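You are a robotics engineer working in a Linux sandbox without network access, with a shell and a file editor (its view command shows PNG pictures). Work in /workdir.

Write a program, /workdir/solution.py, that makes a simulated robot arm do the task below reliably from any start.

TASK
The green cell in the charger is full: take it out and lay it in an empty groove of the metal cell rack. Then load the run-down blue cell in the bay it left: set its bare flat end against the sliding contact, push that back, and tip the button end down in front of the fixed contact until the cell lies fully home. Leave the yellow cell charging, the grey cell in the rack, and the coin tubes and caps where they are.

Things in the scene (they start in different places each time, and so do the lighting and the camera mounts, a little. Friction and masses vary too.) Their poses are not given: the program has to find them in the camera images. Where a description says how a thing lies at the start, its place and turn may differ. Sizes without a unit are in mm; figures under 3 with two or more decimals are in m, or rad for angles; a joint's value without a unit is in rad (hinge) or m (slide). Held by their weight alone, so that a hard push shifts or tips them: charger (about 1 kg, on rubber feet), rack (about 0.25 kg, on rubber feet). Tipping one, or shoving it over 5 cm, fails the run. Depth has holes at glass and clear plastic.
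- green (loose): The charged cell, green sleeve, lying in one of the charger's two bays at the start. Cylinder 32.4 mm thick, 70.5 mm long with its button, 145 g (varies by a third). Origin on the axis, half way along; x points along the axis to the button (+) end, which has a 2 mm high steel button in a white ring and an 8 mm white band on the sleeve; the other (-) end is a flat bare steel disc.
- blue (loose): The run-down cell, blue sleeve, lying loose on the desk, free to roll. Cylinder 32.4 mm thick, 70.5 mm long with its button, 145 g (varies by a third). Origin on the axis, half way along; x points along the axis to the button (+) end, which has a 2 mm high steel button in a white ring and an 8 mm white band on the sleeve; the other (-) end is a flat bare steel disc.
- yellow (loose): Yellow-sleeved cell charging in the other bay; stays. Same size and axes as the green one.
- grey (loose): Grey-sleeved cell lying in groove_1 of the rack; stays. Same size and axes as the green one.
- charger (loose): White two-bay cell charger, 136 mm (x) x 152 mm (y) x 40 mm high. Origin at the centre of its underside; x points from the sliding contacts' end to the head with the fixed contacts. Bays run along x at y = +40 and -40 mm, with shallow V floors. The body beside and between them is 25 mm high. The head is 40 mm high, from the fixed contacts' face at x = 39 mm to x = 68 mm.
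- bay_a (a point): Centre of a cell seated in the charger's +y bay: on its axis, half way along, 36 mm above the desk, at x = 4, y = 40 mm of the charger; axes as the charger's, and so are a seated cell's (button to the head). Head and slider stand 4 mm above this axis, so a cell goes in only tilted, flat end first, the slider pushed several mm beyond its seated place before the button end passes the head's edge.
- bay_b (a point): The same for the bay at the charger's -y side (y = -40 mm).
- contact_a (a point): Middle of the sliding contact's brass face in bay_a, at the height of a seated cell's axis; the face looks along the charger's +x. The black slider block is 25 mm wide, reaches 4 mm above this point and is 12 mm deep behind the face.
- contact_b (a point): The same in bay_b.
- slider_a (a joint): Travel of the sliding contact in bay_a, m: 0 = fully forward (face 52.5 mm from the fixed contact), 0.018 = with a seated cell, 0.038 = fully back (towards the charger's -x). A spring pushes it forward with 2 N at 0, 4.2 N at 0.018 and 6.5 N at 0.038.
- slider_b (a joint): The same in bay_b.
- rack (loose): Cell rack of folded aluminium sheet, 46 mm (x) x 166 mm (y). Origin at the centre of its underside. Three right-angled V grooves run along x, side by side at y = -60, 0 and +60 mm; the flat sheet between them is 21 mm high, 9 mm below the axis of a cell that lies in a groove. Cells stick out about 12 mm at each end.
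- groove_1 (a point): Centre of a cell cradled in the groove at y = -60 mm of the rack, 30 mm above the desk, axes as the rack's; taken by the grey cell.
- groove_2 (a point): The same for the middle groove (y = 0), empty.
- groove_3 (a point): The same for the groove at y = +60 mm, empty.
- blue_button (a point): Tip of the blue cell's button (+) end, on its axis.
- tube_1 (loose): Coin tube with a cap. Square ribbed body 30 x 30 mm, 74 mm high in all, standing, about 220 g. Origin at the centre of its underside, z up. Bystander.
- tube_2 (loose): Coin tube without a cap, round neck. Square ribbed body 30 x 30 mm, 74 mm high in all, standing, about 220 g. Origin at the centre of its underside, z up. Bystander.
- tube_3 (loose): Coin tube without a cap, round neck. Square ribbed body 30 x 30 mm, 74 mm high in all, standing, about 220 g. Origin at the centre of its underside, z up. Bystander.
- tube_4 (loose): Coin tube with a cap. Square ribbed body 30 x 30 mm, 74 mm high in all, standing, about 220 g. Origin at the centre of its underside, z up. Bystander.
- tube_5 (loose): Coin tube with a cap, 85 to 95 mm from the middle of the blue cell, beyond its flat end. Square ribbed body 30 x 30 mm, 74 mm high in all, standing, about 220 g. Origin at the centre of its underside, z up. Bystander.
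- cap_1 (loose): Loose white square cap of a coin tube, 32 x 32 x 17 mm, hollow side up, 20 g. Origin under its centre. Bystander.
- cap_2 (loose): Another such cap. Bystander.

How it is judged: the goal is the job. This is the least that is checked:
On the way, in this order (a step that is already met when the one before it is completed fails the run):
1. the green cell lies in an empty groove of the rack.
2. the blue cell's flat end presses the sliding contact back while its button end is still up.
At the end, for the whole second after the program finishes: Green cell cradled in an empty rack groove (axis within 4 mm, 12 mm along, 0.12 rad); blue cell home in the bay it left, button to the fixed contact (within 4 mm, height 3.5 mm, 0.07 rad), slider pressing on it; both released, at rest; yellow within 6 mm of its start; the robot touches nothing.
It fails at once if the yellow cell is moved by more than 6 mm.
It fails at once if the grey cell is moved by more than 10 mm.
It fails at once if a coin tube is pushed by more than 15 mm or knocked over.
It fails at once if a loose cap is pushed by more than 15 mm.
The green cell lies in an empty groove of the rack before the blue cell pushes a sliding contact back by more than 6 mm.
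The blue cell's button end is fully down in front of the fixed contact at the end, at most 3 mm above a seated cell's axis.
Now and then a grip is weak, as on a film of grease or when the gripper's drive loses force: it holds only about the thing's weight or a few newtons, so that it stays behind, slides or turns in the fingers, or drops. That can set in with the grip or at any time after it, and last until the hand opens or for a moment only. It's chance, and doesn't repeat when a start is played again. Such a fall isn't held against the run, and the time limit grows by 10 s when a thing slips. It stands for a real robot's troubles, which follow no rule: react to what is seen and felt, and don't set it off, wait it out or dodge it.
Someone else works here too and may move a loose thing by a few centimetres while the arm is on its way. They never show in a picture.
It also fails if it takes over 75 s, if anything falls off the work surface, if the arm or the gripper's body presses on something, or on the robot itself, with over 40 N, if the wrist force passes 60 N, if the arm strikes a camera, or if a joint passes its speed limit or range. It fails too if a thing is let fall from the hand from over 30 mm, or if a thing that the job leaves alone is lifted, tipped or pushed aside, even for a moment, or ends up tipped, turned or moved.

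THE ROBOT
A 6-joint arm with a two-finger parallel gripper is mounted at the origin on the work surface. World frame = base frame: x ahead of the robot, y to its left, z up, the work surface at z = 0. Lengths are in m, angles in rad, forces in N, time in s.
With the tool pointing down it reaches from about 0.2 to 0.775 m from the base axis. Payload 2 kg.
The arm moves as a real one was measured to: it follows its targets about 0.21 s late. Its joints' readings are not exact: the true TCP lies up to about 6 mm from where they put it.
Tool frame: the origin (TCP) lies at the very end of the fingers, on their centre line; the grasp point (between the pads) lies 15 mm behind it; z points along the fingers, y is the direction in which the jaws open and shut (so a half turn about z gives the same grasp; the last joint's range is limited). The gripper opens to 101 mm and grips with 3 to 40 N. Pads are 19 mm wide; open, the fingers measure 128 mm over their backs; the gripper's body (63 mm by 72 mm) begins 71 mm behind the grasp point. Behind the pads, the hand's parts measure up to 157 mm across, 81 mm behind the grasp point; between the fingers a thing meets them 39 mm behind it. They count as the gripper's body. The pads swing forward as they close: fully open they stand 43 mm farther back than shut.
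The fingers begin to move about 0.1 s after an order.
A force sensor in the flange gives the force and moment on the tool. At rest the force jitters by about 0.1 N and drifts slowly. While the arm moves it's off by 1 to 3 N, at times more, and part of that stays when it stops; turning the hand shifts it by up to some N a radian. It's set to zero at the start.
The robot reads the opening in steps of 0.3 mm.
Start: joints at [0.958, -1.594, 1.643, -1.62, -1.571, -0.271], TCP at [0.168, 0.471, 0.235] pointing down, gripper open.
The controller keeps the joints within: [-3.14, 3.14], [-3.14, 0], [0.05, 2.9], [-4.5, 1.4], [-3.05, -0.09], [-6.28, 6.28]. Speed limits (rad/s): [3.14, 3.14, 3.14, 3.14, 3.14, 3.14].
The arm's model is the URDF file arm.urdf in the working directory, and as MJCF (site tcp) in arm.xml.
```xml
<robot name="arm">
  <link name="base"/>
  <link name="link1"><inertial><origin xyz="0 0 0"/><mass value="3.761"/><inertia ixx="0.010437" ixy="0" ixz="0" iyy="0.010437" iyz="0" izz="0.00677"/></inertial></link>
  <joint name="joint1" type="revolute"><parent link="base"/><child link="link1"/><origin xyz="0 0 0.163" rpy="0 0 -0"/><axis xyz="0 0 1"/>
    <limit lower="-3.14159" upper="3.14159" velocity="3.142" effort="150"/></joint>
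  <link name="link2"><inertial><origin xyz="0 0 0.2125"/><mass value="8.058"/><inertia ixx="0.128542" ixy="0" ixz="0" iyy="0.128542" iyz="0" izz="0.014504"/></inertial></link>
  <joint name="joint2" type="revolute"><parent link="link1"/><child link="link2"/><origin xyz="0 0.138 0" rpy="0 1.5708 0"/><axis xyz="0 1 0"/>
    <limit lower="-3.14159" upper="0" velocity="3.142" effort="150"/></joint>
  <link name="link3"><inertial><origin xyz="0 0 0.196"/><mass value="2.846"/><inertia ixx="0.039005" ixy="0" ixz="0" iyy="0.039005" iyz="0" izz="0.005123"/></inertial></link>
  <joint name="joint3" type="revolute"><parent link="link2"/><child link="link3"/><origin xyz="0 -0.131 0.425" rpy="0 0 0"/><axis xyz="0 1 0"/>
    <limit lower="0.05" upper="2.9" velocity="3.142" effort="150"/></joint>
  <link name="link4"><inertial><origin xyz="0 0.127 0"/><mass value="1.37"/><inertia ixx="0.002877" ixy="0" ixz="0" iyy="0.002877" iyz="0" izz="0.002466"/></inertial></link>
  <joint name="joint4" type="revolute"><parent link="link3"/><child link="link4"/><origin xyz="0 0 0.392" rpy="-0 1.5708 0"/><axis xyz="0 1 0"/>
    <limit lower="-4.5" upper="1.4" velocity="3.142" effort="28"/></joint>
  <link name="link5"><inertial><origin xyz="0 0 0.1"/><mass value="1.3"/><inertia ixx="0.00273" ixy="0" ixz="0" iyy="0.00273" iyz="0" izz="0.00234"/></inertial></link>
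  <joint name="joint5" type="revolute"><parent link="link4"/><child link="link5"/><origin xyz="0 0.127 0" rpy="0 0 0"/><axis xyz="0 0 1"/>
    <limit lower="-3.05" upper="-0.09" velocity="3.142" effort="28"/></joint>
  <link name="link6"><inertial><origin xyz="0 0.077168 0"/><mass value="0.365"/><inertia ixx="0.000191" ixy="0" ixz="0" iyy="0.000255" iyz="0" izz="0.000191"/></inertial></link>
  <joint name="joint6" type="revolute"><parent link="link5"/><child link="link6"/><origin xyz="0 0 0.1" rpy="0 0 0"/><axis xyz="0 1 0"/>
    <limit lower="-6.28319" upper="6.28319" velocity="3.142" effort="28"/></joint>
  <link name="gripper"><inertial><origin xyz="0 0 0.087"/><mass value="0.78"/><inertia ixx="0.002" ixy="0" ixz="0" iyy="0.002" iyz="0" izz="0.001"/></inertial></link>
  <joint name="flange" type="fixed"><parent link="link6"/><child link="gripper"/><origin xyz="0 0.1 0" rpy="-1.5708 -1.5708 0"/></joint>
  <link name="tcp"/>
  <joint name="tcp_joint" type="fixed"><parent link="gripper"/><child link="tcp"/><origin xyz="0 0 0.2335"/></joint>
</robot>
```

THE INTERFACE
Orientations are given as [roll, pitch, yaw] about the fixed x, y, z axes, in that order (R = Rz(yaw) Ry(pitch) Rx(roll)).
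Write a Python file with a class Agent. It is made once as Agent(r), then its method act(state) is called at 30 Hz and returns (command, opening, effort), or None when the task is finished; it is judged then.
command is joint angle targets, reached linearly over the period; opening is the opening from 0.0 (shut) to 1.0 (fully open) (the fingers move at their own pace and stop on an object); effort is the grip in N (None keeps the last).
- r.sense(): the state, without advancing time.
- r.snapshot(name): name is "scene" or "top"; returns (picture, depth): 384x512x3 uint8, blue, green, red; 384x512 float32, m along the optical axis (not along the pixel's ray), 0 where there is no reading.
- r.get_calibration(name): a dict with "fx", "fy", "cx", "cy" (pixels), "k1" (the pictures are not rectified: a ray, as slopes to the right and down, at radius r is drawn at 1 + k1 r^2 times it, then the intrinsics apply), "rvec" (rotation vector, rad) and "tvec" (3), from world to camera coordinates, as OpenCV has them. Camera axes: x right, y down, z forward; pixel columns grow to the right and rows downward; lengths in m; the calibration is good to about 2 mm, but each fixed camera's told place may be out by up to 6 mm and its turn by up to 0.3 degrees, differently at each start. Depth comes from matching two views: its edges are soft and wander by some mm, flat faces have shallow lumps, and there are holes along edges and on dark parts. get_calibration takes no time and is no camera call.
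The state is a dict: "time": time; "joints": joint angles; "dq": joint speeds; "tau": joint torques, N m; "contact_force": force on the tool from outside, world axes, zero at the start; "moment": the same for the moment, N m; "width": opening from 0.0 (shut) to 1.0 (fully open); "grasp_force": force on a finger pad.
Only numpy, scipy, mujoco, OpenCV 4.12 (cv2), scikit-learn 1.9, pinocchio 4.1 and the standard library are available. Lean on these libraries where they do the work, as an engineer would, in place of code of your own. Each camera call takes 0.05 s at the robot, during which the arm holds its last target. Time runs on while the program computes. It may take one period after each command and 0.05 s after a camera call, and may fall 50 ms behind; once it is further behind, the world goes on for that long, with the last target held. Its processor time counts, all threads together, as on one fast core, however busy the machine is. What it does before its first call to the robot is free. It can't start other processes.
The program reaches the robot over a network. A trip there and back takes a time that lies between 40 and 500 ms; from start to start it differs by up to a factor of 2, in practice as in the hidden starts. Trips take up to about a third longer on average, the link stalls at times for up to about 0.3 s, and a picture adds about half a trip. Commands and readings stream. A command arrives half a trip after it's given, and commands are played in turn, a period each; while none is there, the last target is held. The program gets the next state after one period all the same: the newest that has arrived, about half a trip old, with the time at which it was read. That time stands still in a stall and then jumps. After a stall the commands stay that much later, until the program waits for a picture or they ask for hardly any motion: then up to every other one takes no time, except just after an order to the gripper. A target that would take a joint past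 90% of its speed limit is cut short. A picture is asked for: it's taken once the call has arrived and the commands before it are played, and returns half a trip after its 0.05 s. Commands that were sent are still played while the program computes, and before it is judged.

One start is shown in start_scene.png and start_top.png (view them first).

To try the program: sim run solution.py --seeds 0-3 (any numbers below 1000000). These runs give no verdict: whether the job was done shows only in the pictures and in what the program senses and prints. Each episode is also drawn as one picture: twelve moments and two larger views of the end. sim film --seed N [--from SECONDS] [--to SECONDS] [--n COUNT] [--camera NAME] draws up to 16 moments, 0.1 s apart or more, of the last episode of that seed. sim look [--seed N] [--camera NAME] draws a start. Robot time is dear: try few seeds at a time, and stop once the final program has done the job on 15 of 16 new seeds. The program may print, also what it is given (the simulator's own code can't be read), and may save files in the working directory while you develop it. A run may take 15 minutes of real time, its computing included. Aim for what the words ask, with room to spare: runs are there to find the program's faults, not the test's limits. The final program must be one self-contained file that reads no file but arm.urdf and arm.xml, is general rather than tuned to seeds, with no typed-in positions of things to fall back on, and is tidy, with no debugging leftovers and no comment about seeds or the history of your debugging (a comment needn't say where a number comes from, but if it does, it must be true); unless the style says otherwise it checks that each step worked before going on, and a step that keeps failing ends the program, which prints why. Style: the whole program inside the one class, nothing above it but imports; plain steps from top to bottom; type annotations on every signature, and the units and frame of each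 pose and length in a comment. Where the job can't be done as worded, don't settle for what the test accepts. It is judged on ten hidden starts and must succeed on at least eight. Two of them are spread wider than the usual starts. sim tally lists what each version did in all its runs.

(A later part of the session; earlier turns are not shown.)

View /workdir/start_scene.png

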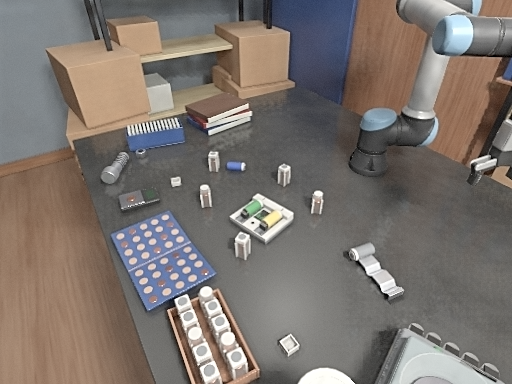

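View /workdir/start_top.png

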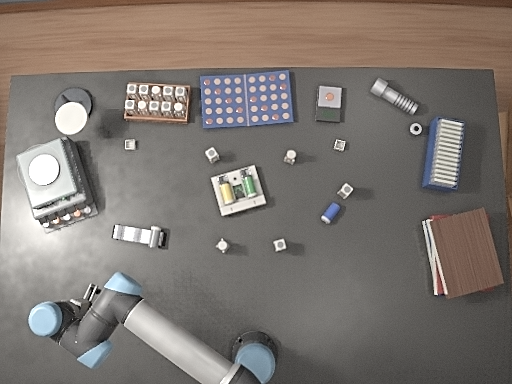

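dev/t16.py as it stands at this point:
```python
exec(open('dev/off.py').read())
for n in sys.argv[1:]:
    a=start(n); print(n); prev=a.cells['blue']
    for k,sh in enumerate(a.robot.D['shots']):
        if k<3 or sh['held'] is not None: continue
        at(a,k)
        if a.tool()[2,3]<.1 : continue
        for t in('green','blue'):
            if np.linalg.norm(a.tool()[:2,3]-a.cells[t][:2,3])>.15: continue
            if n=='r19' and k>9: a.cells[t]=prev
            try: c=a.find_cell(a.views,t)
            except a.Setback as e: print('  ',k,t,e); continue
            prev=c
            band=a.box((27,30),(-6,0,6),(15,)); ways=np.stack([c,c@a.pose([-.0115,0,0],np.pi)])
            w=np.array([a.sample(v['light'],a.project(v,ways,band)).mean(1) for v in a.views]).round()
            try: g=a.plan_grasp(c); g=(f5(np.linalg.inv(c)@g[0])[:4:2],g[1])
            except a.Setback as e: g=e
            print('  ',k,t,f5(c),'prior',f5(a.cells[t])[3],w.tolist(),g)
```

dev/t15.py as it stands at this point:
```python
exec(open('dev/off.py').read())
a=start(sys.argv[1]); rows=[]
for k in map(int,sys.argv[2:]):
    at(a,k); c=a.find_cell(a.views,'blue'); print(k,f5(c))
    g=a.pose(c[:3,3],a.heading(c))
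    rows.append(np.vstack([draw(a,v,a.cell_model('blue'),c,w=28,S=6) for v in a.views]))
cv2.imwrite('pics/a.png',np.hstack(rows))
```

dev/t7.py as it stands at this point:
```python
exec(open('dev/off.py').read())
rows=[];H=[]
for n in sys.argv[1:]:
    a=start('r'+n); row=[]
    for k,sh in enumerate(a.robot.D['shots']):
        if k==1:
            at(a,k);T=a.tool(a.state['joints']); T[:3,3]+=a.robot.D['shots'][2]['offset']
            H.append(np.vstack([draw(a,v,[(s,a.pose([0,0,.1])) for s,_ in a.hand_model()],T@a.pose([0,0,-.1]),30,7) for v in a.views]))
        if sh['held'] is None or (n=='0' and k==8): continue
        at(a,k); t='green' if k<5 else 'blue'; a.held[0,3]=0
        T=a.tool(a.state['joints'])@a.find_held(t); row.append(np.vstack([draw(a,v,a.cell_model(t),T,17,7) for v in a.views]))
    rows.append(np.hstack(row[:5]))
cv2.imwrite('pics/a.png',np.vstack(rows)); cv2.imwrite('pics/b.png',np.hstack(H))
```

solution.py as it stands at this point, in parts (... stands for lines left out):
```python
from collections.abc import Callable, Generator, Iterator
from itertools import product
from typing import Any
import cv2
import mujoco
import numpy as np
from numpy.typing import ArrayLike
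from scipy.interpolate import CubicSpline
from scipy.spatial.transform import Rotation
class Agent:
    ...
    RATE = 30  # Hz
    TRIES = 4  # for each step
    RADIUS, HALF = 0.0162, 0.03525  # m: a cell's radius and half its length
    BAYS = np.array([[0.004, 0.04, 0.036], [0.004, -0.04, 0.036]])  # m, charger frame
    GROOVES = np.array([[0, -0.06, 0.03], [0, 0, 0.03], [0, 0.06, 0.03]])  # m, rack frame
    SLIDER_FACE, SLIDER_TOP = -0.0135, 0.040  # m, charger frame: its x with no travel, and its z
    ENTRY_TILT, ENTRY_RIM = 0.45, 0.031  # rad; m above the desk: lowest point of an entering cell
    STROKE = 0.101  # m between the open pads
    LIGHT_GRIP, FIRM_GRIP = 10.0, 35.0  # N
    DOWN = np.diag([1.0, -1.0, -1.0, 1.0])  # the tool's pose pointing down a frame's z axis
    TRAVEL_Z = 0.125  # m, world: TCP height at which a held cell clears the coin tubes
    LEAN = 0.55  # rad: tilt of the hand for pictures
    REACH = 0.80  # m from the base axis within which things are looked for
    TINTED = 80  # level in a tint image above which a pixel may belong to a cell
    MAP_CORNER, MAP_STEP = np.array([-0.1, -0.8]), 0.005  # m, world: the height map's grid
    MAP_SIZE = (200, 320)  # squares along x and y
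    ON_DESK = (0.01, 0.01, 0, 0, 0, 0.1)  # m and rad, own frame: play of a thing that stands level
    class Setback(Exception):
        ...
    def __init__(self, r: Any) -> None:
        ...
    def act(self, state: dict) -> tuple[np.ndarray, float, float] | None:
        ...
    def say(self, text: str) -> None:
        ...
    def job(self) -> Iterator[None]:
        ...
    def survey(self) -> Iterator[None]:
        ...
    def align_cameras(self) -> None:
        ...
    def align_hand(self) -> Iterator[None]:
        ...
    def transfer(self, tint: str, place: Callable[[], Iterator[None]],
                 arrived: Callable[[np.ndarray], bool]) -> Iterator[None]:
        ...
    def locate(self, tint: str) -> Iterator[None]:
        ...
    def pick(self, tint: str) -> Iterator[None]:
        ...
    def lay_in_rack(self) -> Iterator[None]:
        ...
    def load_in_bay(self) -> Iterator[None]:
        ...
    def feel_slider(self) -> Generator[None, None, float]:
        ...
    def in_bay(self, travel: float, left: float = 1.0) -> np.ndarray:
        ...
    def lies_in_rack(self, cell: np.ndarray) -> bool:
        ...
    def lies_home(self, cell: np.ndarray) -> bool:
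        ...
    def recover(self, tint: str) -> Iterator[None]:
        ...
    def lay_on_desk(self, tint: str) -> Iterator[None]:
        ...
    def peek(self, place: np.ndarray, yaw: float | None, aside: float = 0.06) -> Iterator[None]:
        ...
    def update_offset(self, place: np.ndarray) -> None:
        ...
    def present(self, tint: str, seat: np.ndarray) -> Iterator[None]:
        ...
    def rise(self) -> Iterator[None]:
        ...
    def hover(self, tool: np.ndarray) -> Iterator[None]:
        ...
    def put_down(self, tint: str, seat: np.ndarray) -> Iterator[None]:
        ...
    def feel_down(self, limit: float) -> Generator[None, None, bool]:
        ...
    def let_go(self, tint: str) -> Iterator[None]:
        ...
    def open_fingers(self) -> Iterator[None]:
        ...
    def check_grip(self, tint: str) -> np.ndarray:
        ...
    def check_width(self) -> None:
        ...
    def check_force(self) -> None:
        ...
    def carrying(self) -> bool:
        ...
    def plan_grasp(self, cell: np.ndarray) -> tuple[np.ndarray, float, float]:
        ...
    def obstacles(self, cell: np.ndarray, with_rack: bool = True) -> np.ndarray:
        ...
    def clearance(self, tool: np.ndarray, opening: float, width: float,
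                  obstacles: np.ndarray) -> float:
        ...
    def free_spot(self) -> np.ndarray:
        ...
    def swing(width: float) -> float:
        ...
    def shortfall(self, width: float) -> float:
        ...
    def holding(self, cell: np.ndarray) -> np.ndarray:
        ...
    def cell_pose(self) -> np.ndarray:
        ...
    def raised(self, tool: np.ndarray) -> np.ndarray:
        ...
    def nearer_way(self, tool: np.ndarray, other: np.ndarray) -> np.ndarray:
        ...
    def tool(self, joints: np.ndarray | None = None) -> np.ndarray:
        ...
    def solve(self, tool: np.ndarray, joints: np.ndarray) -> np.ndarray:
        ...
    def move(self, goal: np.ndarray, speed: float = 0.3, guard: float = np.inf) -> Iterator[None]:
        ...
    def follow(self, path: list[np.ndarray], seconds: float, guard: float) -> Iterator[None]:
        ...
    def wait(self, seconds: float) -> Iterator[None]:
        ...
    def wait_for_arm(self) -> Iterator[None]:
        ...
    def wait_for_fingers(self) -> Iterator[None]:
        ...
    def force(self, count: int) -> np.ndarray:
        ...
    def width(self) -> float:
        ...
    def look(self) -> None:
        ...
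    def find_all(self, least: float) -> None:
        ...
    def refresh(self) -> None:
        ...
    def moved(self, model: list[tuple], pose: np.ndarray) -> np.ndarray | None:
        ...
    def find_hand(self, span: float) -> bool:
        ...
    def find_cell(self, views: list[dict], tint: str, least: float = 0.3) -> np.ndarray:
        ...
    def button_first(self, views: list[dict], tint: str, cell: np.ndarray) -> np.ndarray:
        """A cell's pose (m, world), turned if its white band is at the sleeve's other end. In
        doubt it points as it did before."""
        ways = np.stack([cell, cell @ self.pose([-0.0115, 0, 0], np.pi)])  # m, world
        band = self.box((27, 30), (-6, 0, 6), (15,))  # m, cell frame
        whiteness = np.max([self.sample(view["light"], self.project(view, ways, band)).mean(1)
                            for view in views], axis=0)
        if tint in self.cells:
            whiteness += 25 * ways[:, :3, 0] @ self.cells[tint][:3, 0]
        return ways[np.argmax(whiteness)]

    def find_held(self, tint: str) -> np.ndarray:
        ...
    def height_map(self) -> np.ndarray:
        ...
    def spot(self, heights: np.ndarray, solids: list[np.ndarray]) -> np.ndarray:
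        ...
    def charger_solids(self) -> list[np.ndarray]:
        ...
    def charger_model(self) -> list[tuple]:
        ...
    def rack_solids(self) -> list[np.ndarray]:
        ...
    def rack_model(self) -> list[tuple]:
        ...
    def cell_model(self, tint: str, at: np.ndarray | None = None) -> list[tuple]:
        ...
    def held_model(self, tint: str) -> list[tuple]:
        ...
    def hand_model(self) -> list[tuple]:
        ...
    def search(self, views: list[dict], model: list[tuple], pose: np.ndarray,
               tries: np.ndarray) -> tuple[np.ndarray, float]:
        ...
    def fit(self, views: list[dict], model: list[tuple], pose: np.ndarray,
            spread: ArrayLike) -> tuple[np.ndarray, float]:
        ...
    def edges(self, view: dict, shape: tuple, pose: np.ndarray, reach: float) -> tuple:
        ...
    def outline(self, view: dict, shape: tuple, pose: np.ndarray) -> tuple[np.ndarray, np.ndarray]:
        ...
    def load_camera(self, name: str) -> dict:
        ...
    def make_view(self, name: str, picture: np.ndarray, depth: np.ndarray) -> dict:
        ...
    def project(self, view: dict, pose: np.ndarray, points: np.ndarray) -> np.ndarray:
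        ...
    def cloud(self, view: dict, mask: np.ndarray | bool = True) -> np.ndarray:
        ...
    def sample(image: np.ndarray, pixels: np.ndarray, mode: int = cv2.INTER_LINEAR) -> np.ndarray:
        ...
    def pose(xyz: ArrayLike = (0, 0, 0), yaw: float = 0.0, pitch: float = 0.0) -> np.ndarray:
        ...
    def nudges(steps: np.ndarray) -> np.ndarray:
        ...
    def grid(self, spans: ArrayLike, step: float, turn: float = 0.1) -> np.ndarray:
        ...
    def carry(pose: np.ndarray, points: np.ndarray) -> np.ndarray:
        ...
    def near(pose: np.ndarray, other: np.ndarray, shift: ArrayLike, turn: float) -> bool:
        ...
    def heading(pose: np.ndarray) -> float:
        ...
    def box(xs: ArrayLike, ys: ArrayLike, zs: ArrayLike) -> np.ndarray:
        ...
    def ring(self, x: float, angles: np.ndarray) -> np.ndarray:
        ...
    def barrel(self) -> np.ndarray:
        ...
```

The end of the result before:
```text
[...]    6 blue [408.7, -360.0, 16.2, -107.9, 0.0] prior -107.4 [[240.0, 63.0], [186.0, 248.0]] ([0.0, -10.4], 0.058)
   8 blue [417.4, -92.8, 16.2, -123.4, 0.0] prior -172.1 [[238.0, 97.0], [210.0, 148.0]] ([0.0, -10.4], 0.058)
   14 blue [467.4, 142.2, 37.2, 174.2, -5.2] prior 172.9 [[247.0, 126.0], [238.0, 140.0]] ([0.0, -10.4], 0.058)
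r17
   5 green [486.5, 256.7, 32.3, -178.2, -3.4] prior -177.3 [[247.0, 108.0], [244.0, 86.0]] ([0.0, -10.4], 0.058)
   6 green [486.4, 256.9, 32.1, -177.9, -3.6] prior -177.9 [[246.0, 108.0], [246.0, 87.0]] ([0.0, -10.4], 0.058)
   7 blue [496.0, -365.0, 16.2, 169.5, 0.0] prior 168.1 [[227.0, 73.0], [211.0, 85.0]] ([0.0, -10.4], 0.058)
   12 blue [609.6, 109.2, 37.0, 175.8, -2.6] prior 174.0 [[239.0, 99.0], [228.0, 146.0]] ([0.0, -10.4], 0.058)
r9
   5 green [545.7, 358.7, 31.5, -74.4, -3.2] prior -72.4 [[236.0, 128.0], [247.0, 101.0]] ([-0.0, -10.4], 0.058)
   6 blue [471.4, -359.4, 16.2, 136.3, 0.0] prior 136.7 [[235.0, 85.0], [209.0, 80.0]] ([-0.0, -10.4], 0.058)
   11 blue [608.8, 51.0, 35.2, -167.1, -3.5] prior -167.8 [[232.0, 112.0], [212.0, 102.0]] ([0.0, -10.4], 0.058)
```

```bash
cd /workdir && python - <<'E'
s=open('solution.py').read()
s=s.replace('''                            for view in views], axis=0)
''','''                            for view in views], axis=0).clip(max=200)
''')
open('solution.py','w').write(s)
E
python dev/t16.py r19 r16 | cut -c1-70; sim run solution.py --seeds 100-103
```

```text
r19
   6 green [375.1, 397.7, 30.4, 51.9, 0.7] prior 52.8 [[253.0, 90.0], 
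   7 blue [594.2, -379.9, 16.2, -145.6, 0.0] prior -146.7 [[243.0, 90.
   9 blue [614.9, -361.1, 16.2, -145.8, 0.0] prior -154.8 [[69.0, 158.
   10 blue [618.1, -358.9, 16.2, -145.1, 0.0] prior -145.8 [[82.0, 223
   11 blue [616.3, -360.9, 16.2, -144.8, 0.0] prior -145.1 [[247.0, 19
   12 blue [616.2, -360.9, 16.2, -144.5, 0.0] prior -144.8 [[247.0, 18
   13 blue [616.0, -360.8, 16.2, -146.3, 0.0] prior -144.5 [[251.0, 18
   14 blue [616.4, -360.8, 16.2, -144.9, 0.0] prior -146.3 [[248.0, 19
r16
   5 green [482.7, 380.2, 32.1, -36.6, 3.0] prior -38.0 [[251.0, 122.0
   6 blue [408.7, -360.0, 16.2, -107.9, 0.0] prior -107.4 [[240.0, 63.
   8 blue [417.4, -92.8, 16.2, -123.4, 0.0] prior -172.1 [[238.0, 97.0
   14 blue [467.4, 142.2, 37.2, 174.2, -5.2] prior 172.9 [[247.0, 126.
seed 100: ran (45.16 s, 1.1 s of it while the program computed)
  peaks (forces smoothed over 0.04 s; joint_speed as a share of its limit): {'wrist_N': 13.11, 'joint_speed': 0.75}
  printed:
      7.9 s  the hand is [ -5.9 -10.4  -3.4] mm from where its joints put it
     21.7 s  the green cell is in place
     36.0 s  the slider was met +0.3 mm from where it was foreseen
     43.7 s  the blue cell is in place
     43.7 s  done
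seed 101: ran (47.18 s, 0.94 s of it while the program computed)
  peaks (forces smoothed over 0.04 s; joint_speed as a share of its limit): {'wrist_N': 15.37, 'joint_speed': 0.71}
  printed:
      8.1 s  the hand is [-1.4 -1.7 -3.6] mm from where its joints put it
     22.8 s  the green cell is in place
     38.3 s  the slider was met -0.7 mm from where it was foreseen
     45.7 s  the blue cell is in place
     45.7 s  done
seed 102: ran (48.21 s, 1.05 s of it while the program computed)
  peaks (forces smoothed over 0.04 s; joint_speed as a share of its limit): {'wrist_N': 30.9, 'joint_speed': 0.71}
  printed:
      8.4 s  the hand is [ 3.5  5.7 -3.1] mm from where its joints put it
     24.3 s  the green cell is in place
     39.2 s  the slider was met +0.0 mm from where it was foreseen
     46.8 s  the blue cell is in place
     46.8 s  done
seed 103: ran (47.57 s, 1.12 s of it while the program computed)
  peaks (forces smoothed over 0.04 s; joint_speed as a share of its limit): {'wrist_N': 15.02, 'joint_speed': 0.74}
  printed:
      8.2 s  the hand is [-1.8 11.5 -3.5] mm from where its joints put it
     22.6 s  the green cell is in place
     38.6 s  the slider was met +0.0 mm from where it was foreseen
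     46.2 s  the blue cell is in place
     46.2 s  done
seed 100 drawn, picture: /workdir/pics/film_44_100.png
seed 101 drawn, picture: /workdir/pics/film_44_101.png
seed 102 drawn, picture: /workdir/pics/film_44_102.png
seed 103 drawn, picture: /workdir/pics/film_44_103.png
4 run
```

View /workdir/pics/film_44_102.png

```bash
cd /workdir && sim tally | tail -3; python -c "
import cv2;print(cv2.imread('pics/film_44_102.png').shape)"
```

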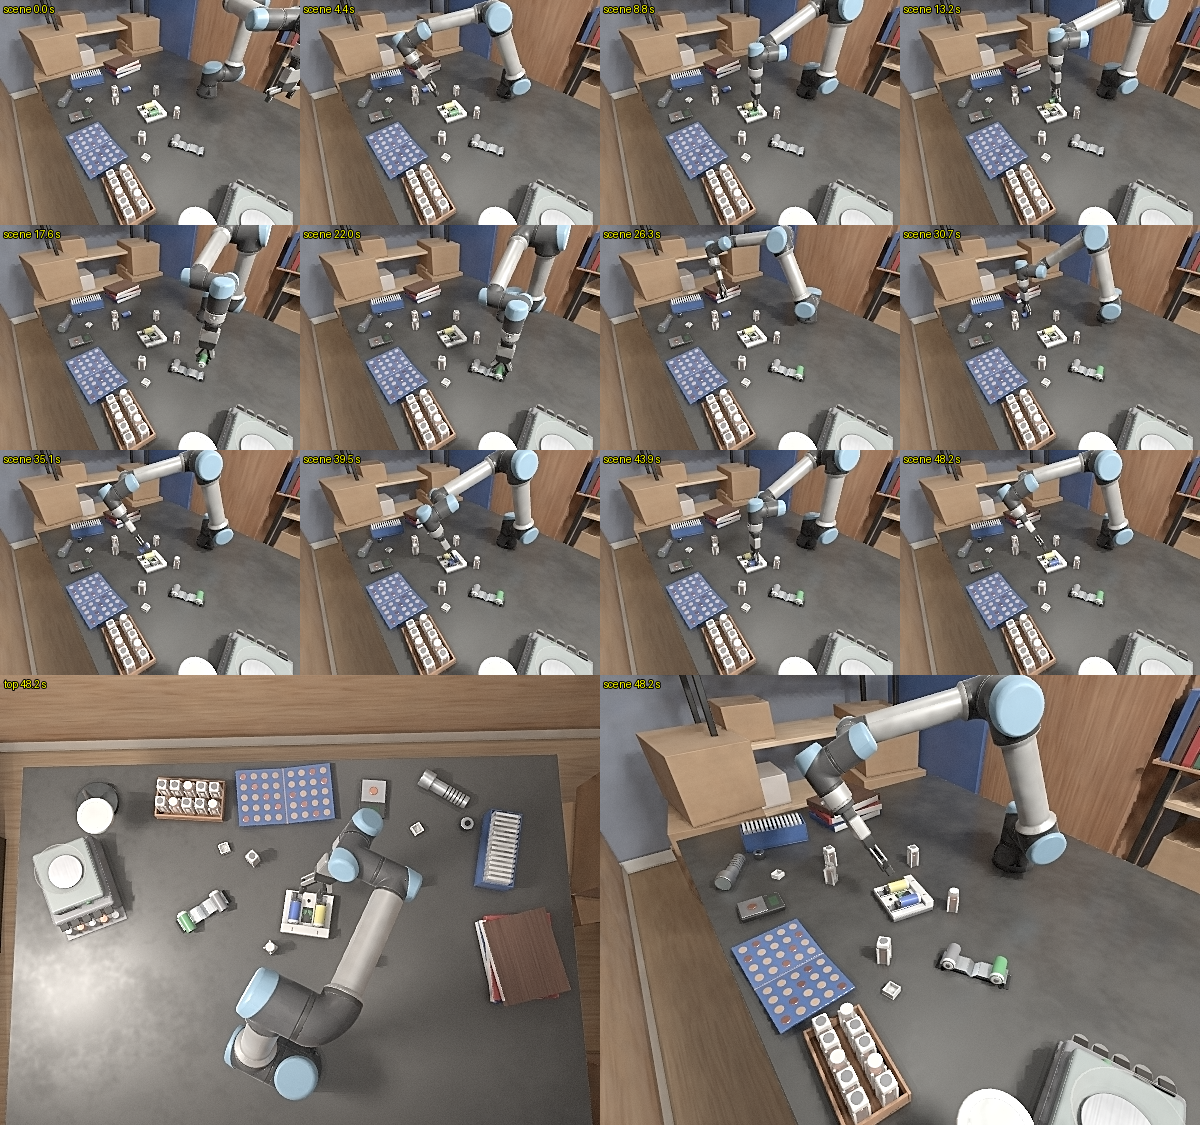

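```text
version 18, dev/run.py: 1 runs, on seeds 18; peak wrist force 64 N, highest fall 60 mm, largest shift of a thing to be left alone 4 mm
version 19, dev/run.py: 1 runs, on seeds 19; peak wrist force 15 N, highest fall 71 mm, largest shift of a thing to be left alone 0 mm
version 20, solution.py as it stands: 4 runs, on seeds 100-103; peak wrist force 31 N, highest fall 0 mm, largest shift of a thing to be left alone 2 mm
(1125, 1200, 3)
```

```bash
cd /workdir && sim run solution.py --seeds 104-107; sim tally | tail -1
```

```text
seed 104: ran (46.28 s, 1.0 s of it while the program computed)
  peaks (forces smoothed over 0.04 s; joint_speed as a share of its limit): {'wrist_N': 16.6, 'joint_speed': 0.67}
  printed:
      7.8 s  the hand is [-10.2   2.1  -3.4] mm from where its joints put it
     21.9 s  the green cell is in place
     37.0 s  the slider was met +4.3 mm from where it was foreseen
     44.9 s  the blue cell is in place
     44.9 s  done
seed 105: ran (45.19 s, 0.97 s of it while the program computed)
  peaks (forces smoothed over 0.04 s; joint_speed as a share of its limit): {'wrist_N': 13.56, 'joint_speed': 0.74}
  printed:
      7.3 s  the hand is [ 1.9  6.5 -3.5] mm from where its joints put it
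     22.4 s  the green cell is in place
     36.5 s  the slider was met -2.7 mm from where it was foreseen
     43.8 s  the blue cell is in place
     43.8 s  done
seed 106: ran (47.07 s, 1.01 s of it while the program computed)
  peaks (forces smoothed over 0.04 s; joint_speed as a share of its limit): {'wrist_N': 21.77, 'joint_speed': 0.74}
  printed:
      7.8 s  the hand is [-2.  -3.8 -3.3] mm from where its joints put it
     23.5 s  the green cell is in place
     38.0 s  the slider was met -1.5 mm from where it was foreseen
     45.7 s  the blue cell is in place
     45.7 s  done
seed 107: ran (55.76 s, 1.15 s of it while the program computed)
  peaks (forces smoothed over 0.04 s; joint_speed as a share of its limit): {'wrist_N': 17.44, 'joint_speed': 0.77}
  printed:
      7.9 s  the hand is [-5.8 -7.6 -3.4] mm from where its joints put it
     11.1 s  green cell: the grip is weak
     14.5 s  the green cell is not in place yet
     29.0 s  the green cell is in place
     46.6 s  the slider was met +1.3 mm from where it was foreseen
     54.3 s  the blue cell is in place
     54.3 s  done
seed 104 drawn, picture: /workdir/pics/film_48_104.png
seed 105 drawn, picture: /workdir/pics/film_48_105.png
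seed 106 drawn, picture: /workdir/pics/film_48_106.png
seed 107 drawn, picture: /workdir/pics/film_48_107.png
4 run
version 20, solution.py as it stands: 8 runs, on seeds 100-107; peak wrist force 31 N, highest fall 0 mm, largest shift of a thing to be left alone 2 mm
```

```bash
cd /workdir && sim run solution.py --seeds 108-111; sim tally | tail -1
```

```text
seed 108: ran (45.03 s, 1.05 s of it while the program computed)
  peaks (forces smoothed over 0.04 s; joint_speed as a share of its limit): {'wrist_N': 16.85, 'joint_speed': 0.69}
  printed:
      7.9 s  the hand is [-3.5 -4.9 -3.3] mm from where its joints put it
     21.9 s  the green cell is in place
     35.9 s  the slider was met -2.2 mm from where it was foreseen
     43.6 s  the blue cell is in place
     43.6 s  done
seed 109: ran (48.08 s, 1.38 s of it while the program computed)
  peaks (forces smoothed over 0.04 s; joint_speed as a share of its limit): {'wrist_N': 21.88, 'joint_speed': 0.76}
  printed:
      8.1 s  the hand is [ -4.1 -11.2  -3.2] mm from where its joints put it
     23.4 s  the green cell is in place
     38.9 s  the slider was met +2.0 mm from where it was foreseen
     46.7 s  the blue cell is in place
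     46.7 s  done
seed 110: ran (46.28 s, 0.96 s of it while the program computed)
  peaks (forces smoothed over 0.04 s; joint_speed as a share of its limit): {'wrist_N': 15.34, 'joint_speed': 0.68}
  printed:
      7.5 s  the hand is [-13.8  -4.4  -3.4] mm from where its joints put it
     22.4 s  the green cell is in place
     37.4 s  the slider was met +0.5 mm from where it was foreseen
     44.9 s  the blue cell is in place
     44.9 s  done
seed 111: ran (48.95 s, 1.19 s of it while the program computed)
  peaks (forces smoothed over 0.04 s; joint_speed as a share of its limit): {'wrist_N': 18.55, 'joint_speed': 0.72}
  printed:
      8.2 s  the hand is [-4.7 -8.5 -3.4] mm from where its joints put it
     23.6 s  the green cell is in place
     38.9 s  the slider was met +1.3 mm from where it was foreseen
     47.5 s  the blue cell is in place
     47.5 s  done
seed 108 drawn, picture: /workdir/pics/film_52_108.png
seed 109 drawn, picture: /workdir/pics/film_52_109.png
seed 110 drawn, picture: /workdir/pics/film_52_110.png
seed 111 drawn, picture: /workdir/pics/film_52_111.png
4 run
version 20, solution.py as it stands: 12 runs, on seeds 100-111; peak wrist force 31 N, highest fall 0 mm, largest shift of a thing to be left alone 2 mm
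```

```bash
cd /workdir && sim run solution.py --seeds 112-115; sim tally | tail -1
```

```text
seed 112: ran (47.73 s, 0.97 s of it while the program computed)
  peaks (forces smoothed over 0.04 s; joint_speed as a share of its limit): {'wrist_N': 23.07, 'joint_speed': 0.7}
  printed:
      7.6 s  the hand is [-0.3  6.8 -3.1] mm from where its joints put it
     22.1 s  the green cell is in place
     38.5 s  the slider was met +0.8 mm from where it was foreseen
     46.3 s  the blue cell is in place
     46.3 s  done
seed 113: ran (48.98 s, 1.11 s of it while the program computed)
  peaks (forces smoothed over 0.04 s; joint_speed as a share of its limit): {'wrist_N': 18.53, 'joint_speed': 0.74}
  printed:
      8.0 s  the hand is [ 3.   2.3 -3.2] mm from where its joints put it
     24.8 s  the green cell is in place
     40.0 s  the slider was met +0.3 mm from where it was foreseen
     47.5 s  the blue cell is in place
     47.5 s  done
seed 114: ran (45.7 s, 0.93 s of it while the program computed)
  peaks (forces smoothed over 0.04 s; joint_speed as a share of its limit): {'wrist_N': 20.42, 'joint_speed': 0.72}
  printed:
      7.1 s  the hand is [-5.  -6.  -3.2] mm from where its joints put it
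     21.9 s  the green cell is in place
     36.7 s  the slider was met +0.5 mm from where it was foreseen
     44.3 s  the blue cell is in place
     44.3 s  done
seed 115: ran (45.89 s, 1.04 s of it while the program computed)
  peaks (forces smoothed over 0.04 s; joint_speed as a share of its limit): {'wrist_N': 17.77, 'joint_speed': 0.72}
  printed:
      7.5 s  the hand is [-9.5  1.1 -3.2] mm from where its joints put it
     21.7 s  the green cell is in place
     37.1 s  the slider was met +0.8 mm from where it was foreseen
     44.5 s  the blue cell is in place
     44.5 s  done
seed 112 drawn, picture: /workdir/pics/film_56_112.png
seed 113 drawn, picture: /workdir/pics/film_56_113.png
seed 114 drawn, picture: /workdir/pics/film_56_114.png
seed 115 drawn, picture: /workdir/pics/film_56_115.png
4 run
version 20, solution.py as it stands: 16 runs, on seeds 100-115; peak wrist force 31 N, highest fall 0 mm, largest shift of a thing to be left alone 2 mm
```

```bash
cd /workdir && python - <<'E'
import cv2,glob,numpy as np
T=[]
for s in range(100,116):
    im=cv2.imread(glob.glob(f'pics/film_*_{s}.png')[0])
    t=cv2.resize(im[675+130:675+340,130:470],None,fx=1.45,fy=1.45,interpolation=cv2.INTER_CUBIC)
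    cv2.putText(t,str(s),(4,18),0,.6,(0,255,255),2); T.append(t)
cv2.imwrite('pics/a.png',np.vstack([np.hstack(T[i:i+4]) for i in range(0,16,4)]))
T=[]
for s in range(100,116):
    im=cv2.imread(glob.glob(f'pics/film_*_{s}.png')[0])
    t=cv2.resize(im[675+150:675+350,600+170:600+460],None,fx=1.7,fy=1.7,interpolation=cv2.INTER_CUBIC)
    cv2.putText(t,str(s),(4,18),0,.6,(0,255,255),2); T.append(t)
cv2.imwrite('pics/b.png',np.vstack([np.hstack(T[i:i+4]) for i in range(0,16,4)]))
E
grep -niE "seed|debug|todo|pickle|open\(" solution.py; head -13 solution.py; wc -l solution.py; python -m pyflakes solution.py 2>&1 | head; sim tally
```

View /workdir/pics/a.png

View /workdir/pics/b.png

```text
from collections.abc import Callable, Generator, Iterator
from itertools import product
from typing import Any

import cv2
import mujoco
import numpy as np
from numpy.typing import ArrayLike
from scipy.interpolate import CubicSpline
from scipy.spatial.transform import Rotation


class Agent:
1054 solution.py
versions 1-8: 29 runs
version 9, dev/run.py: 1 runs, on seeds 11; peak wrist force 17 N, highest fall 75 mm, largest shift of a thing to be left alone 0 mm
version 10, dev/run.py: 1 runs, on seeds 12; peak wrist force 60 N, highest fall 4 mm, largest shift of a thing to be left alone 0 mm
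version 11, dev/run.py: 1 runs, on seeds 12; peak wrist force 34 N, highest fall 5 mm, largest shift of a thing to be left alone 0 mm
version 12, dev/run.py: 1 runs, on seeds 13; peak wrist force 16 N, highest fall 0 mm, largest shift of a thing to be left alone 0 mm
version 13, dev/run.py: 1 runs, on seeds 14; peak wrist force 17 N, highest fall 0 mm, largest shift of a thing to be left alone 2 mm
version 14, dev/run.py: 1 runs, on seeds 14; peak wrist force 18 N, highest fall 0 mm, largest shift of a thing to be left alone 1 mm
version 15, dev/run.py: 1 runs, on seeds 15; peak wrist force 28 N, highest fall 28 mm, largest shift of a thing to be left alone 0 mm
version 16, dev/run.py: 1 runs, on seeds 16; peak wrist force 20 N, highest fall 76 mm, largest shift of a thing to be left alone 1 mm
version 17, dev/run.py: 1 runs, on seeds 17; peak wrist force 16 N, highest fall 22 mm, largest shift of a thing to be left alone 0 mm
version 18, dev/run.py: 1 runs, on seeds 18; peak wrist force 64 N, highest fall 60 mm, largest shift of a thing to be left alone 4 mm
version 19, dev/run.py: 1 runs, on seeds 19; peak wrist force 15 N, highest fall 71 mm, largest shift of a thing to be left alone 0 mm
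version 20, solution.py as it stands: 16 runs, on seeds 100-115; peak wrist force 31 N, highest fall 0 mm, largest shift of a thing to be left alone 2 mm
```

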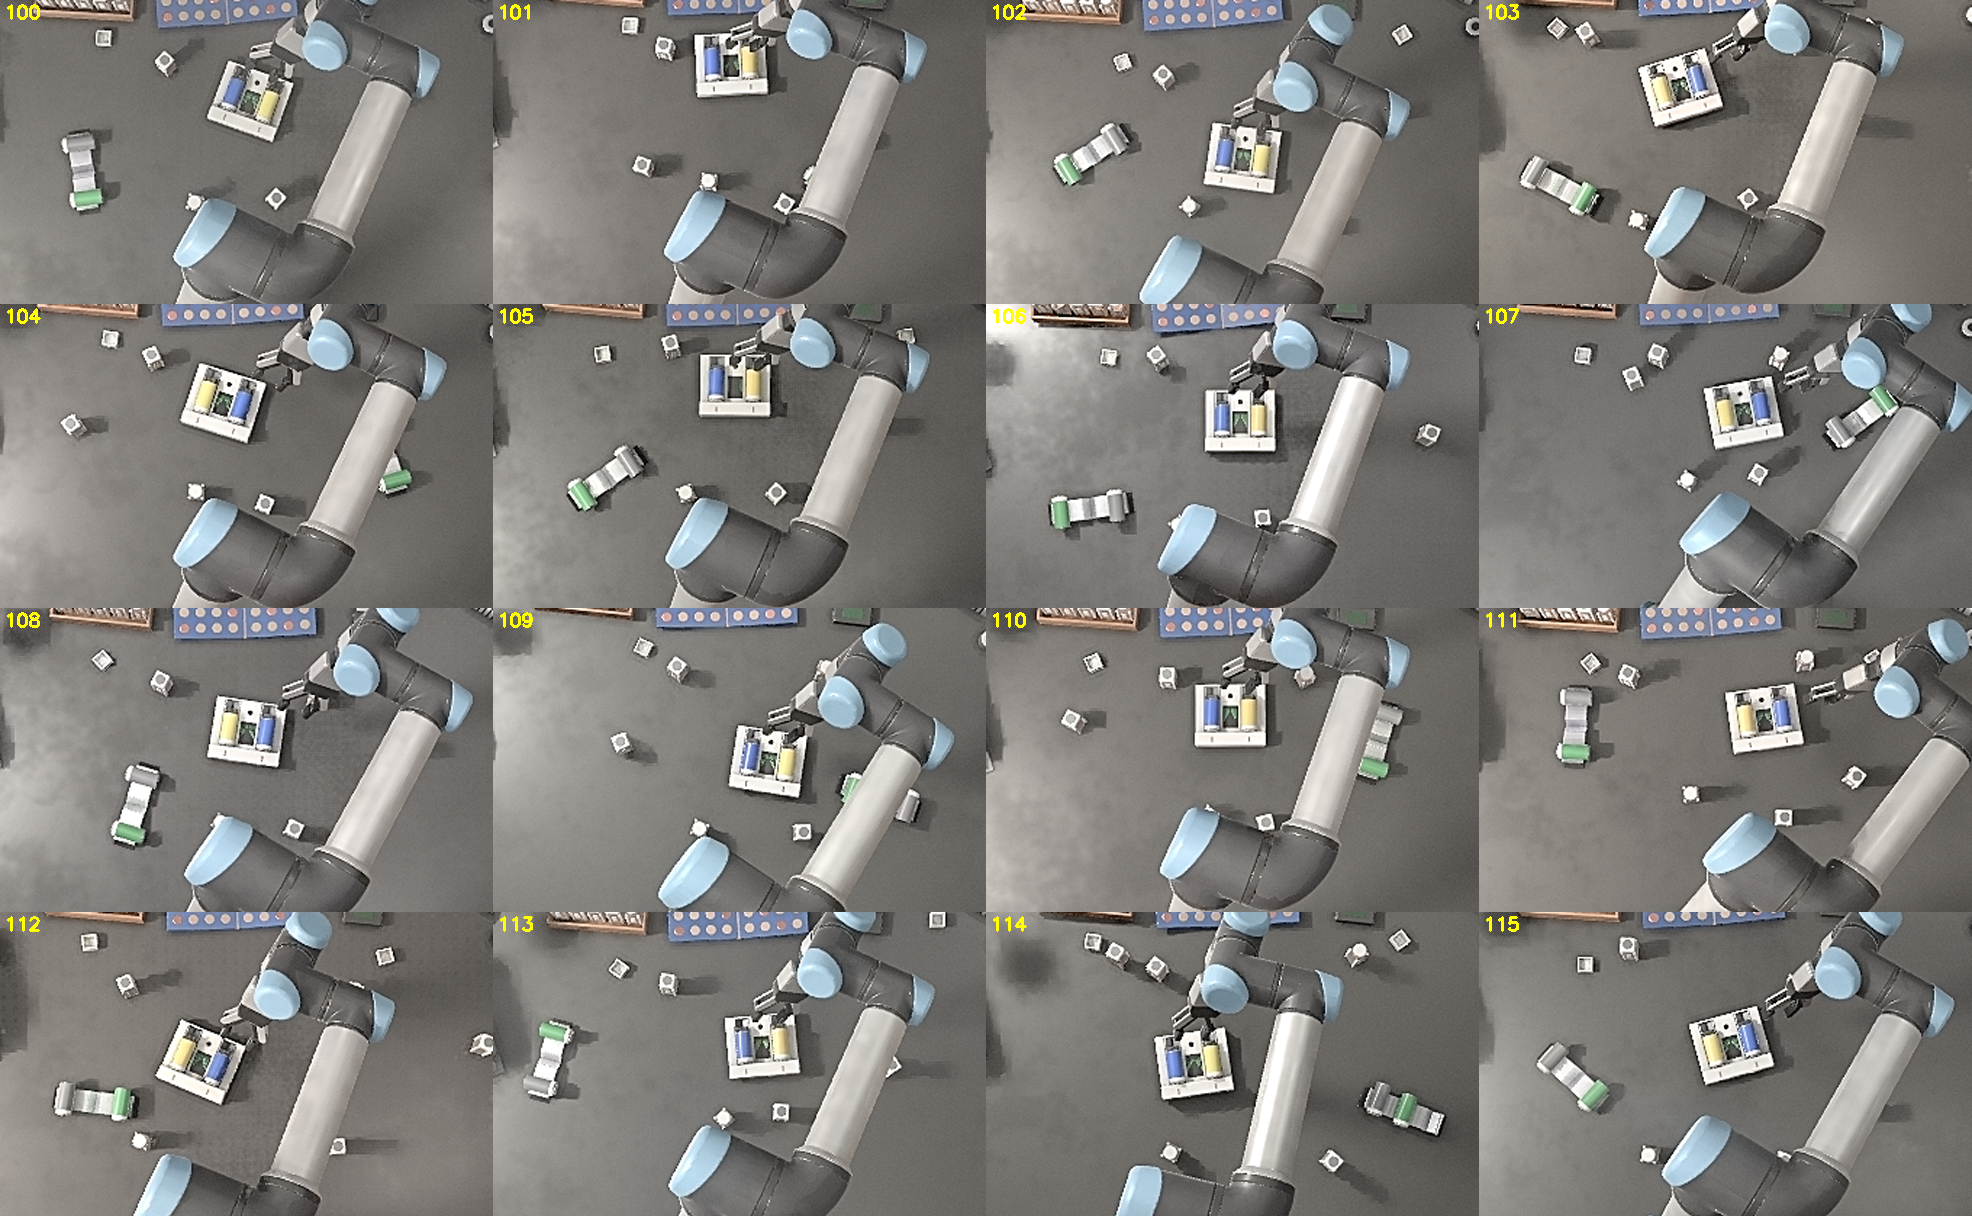

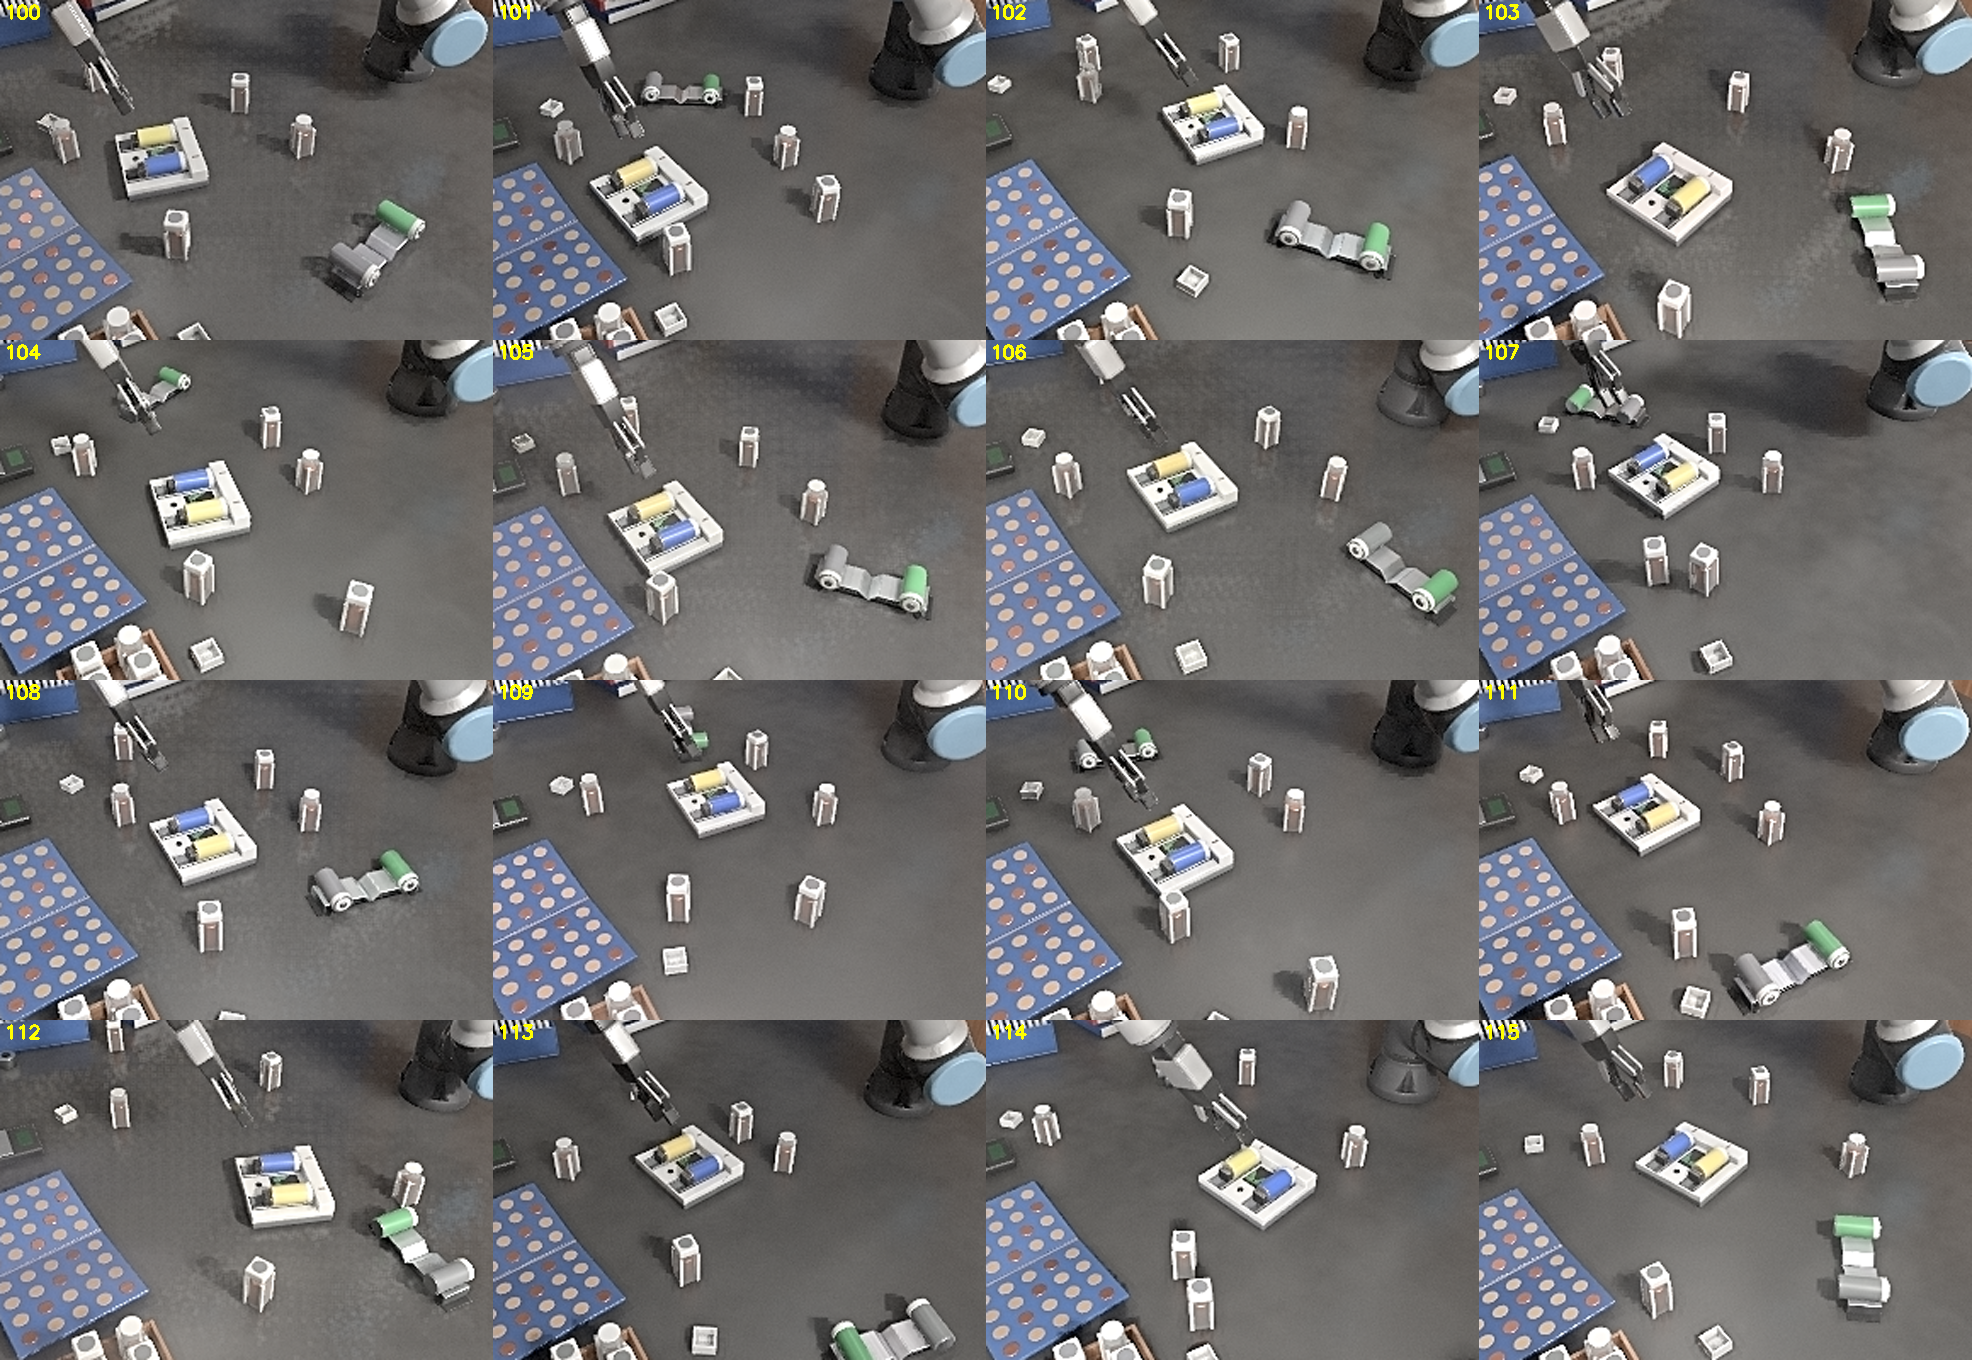

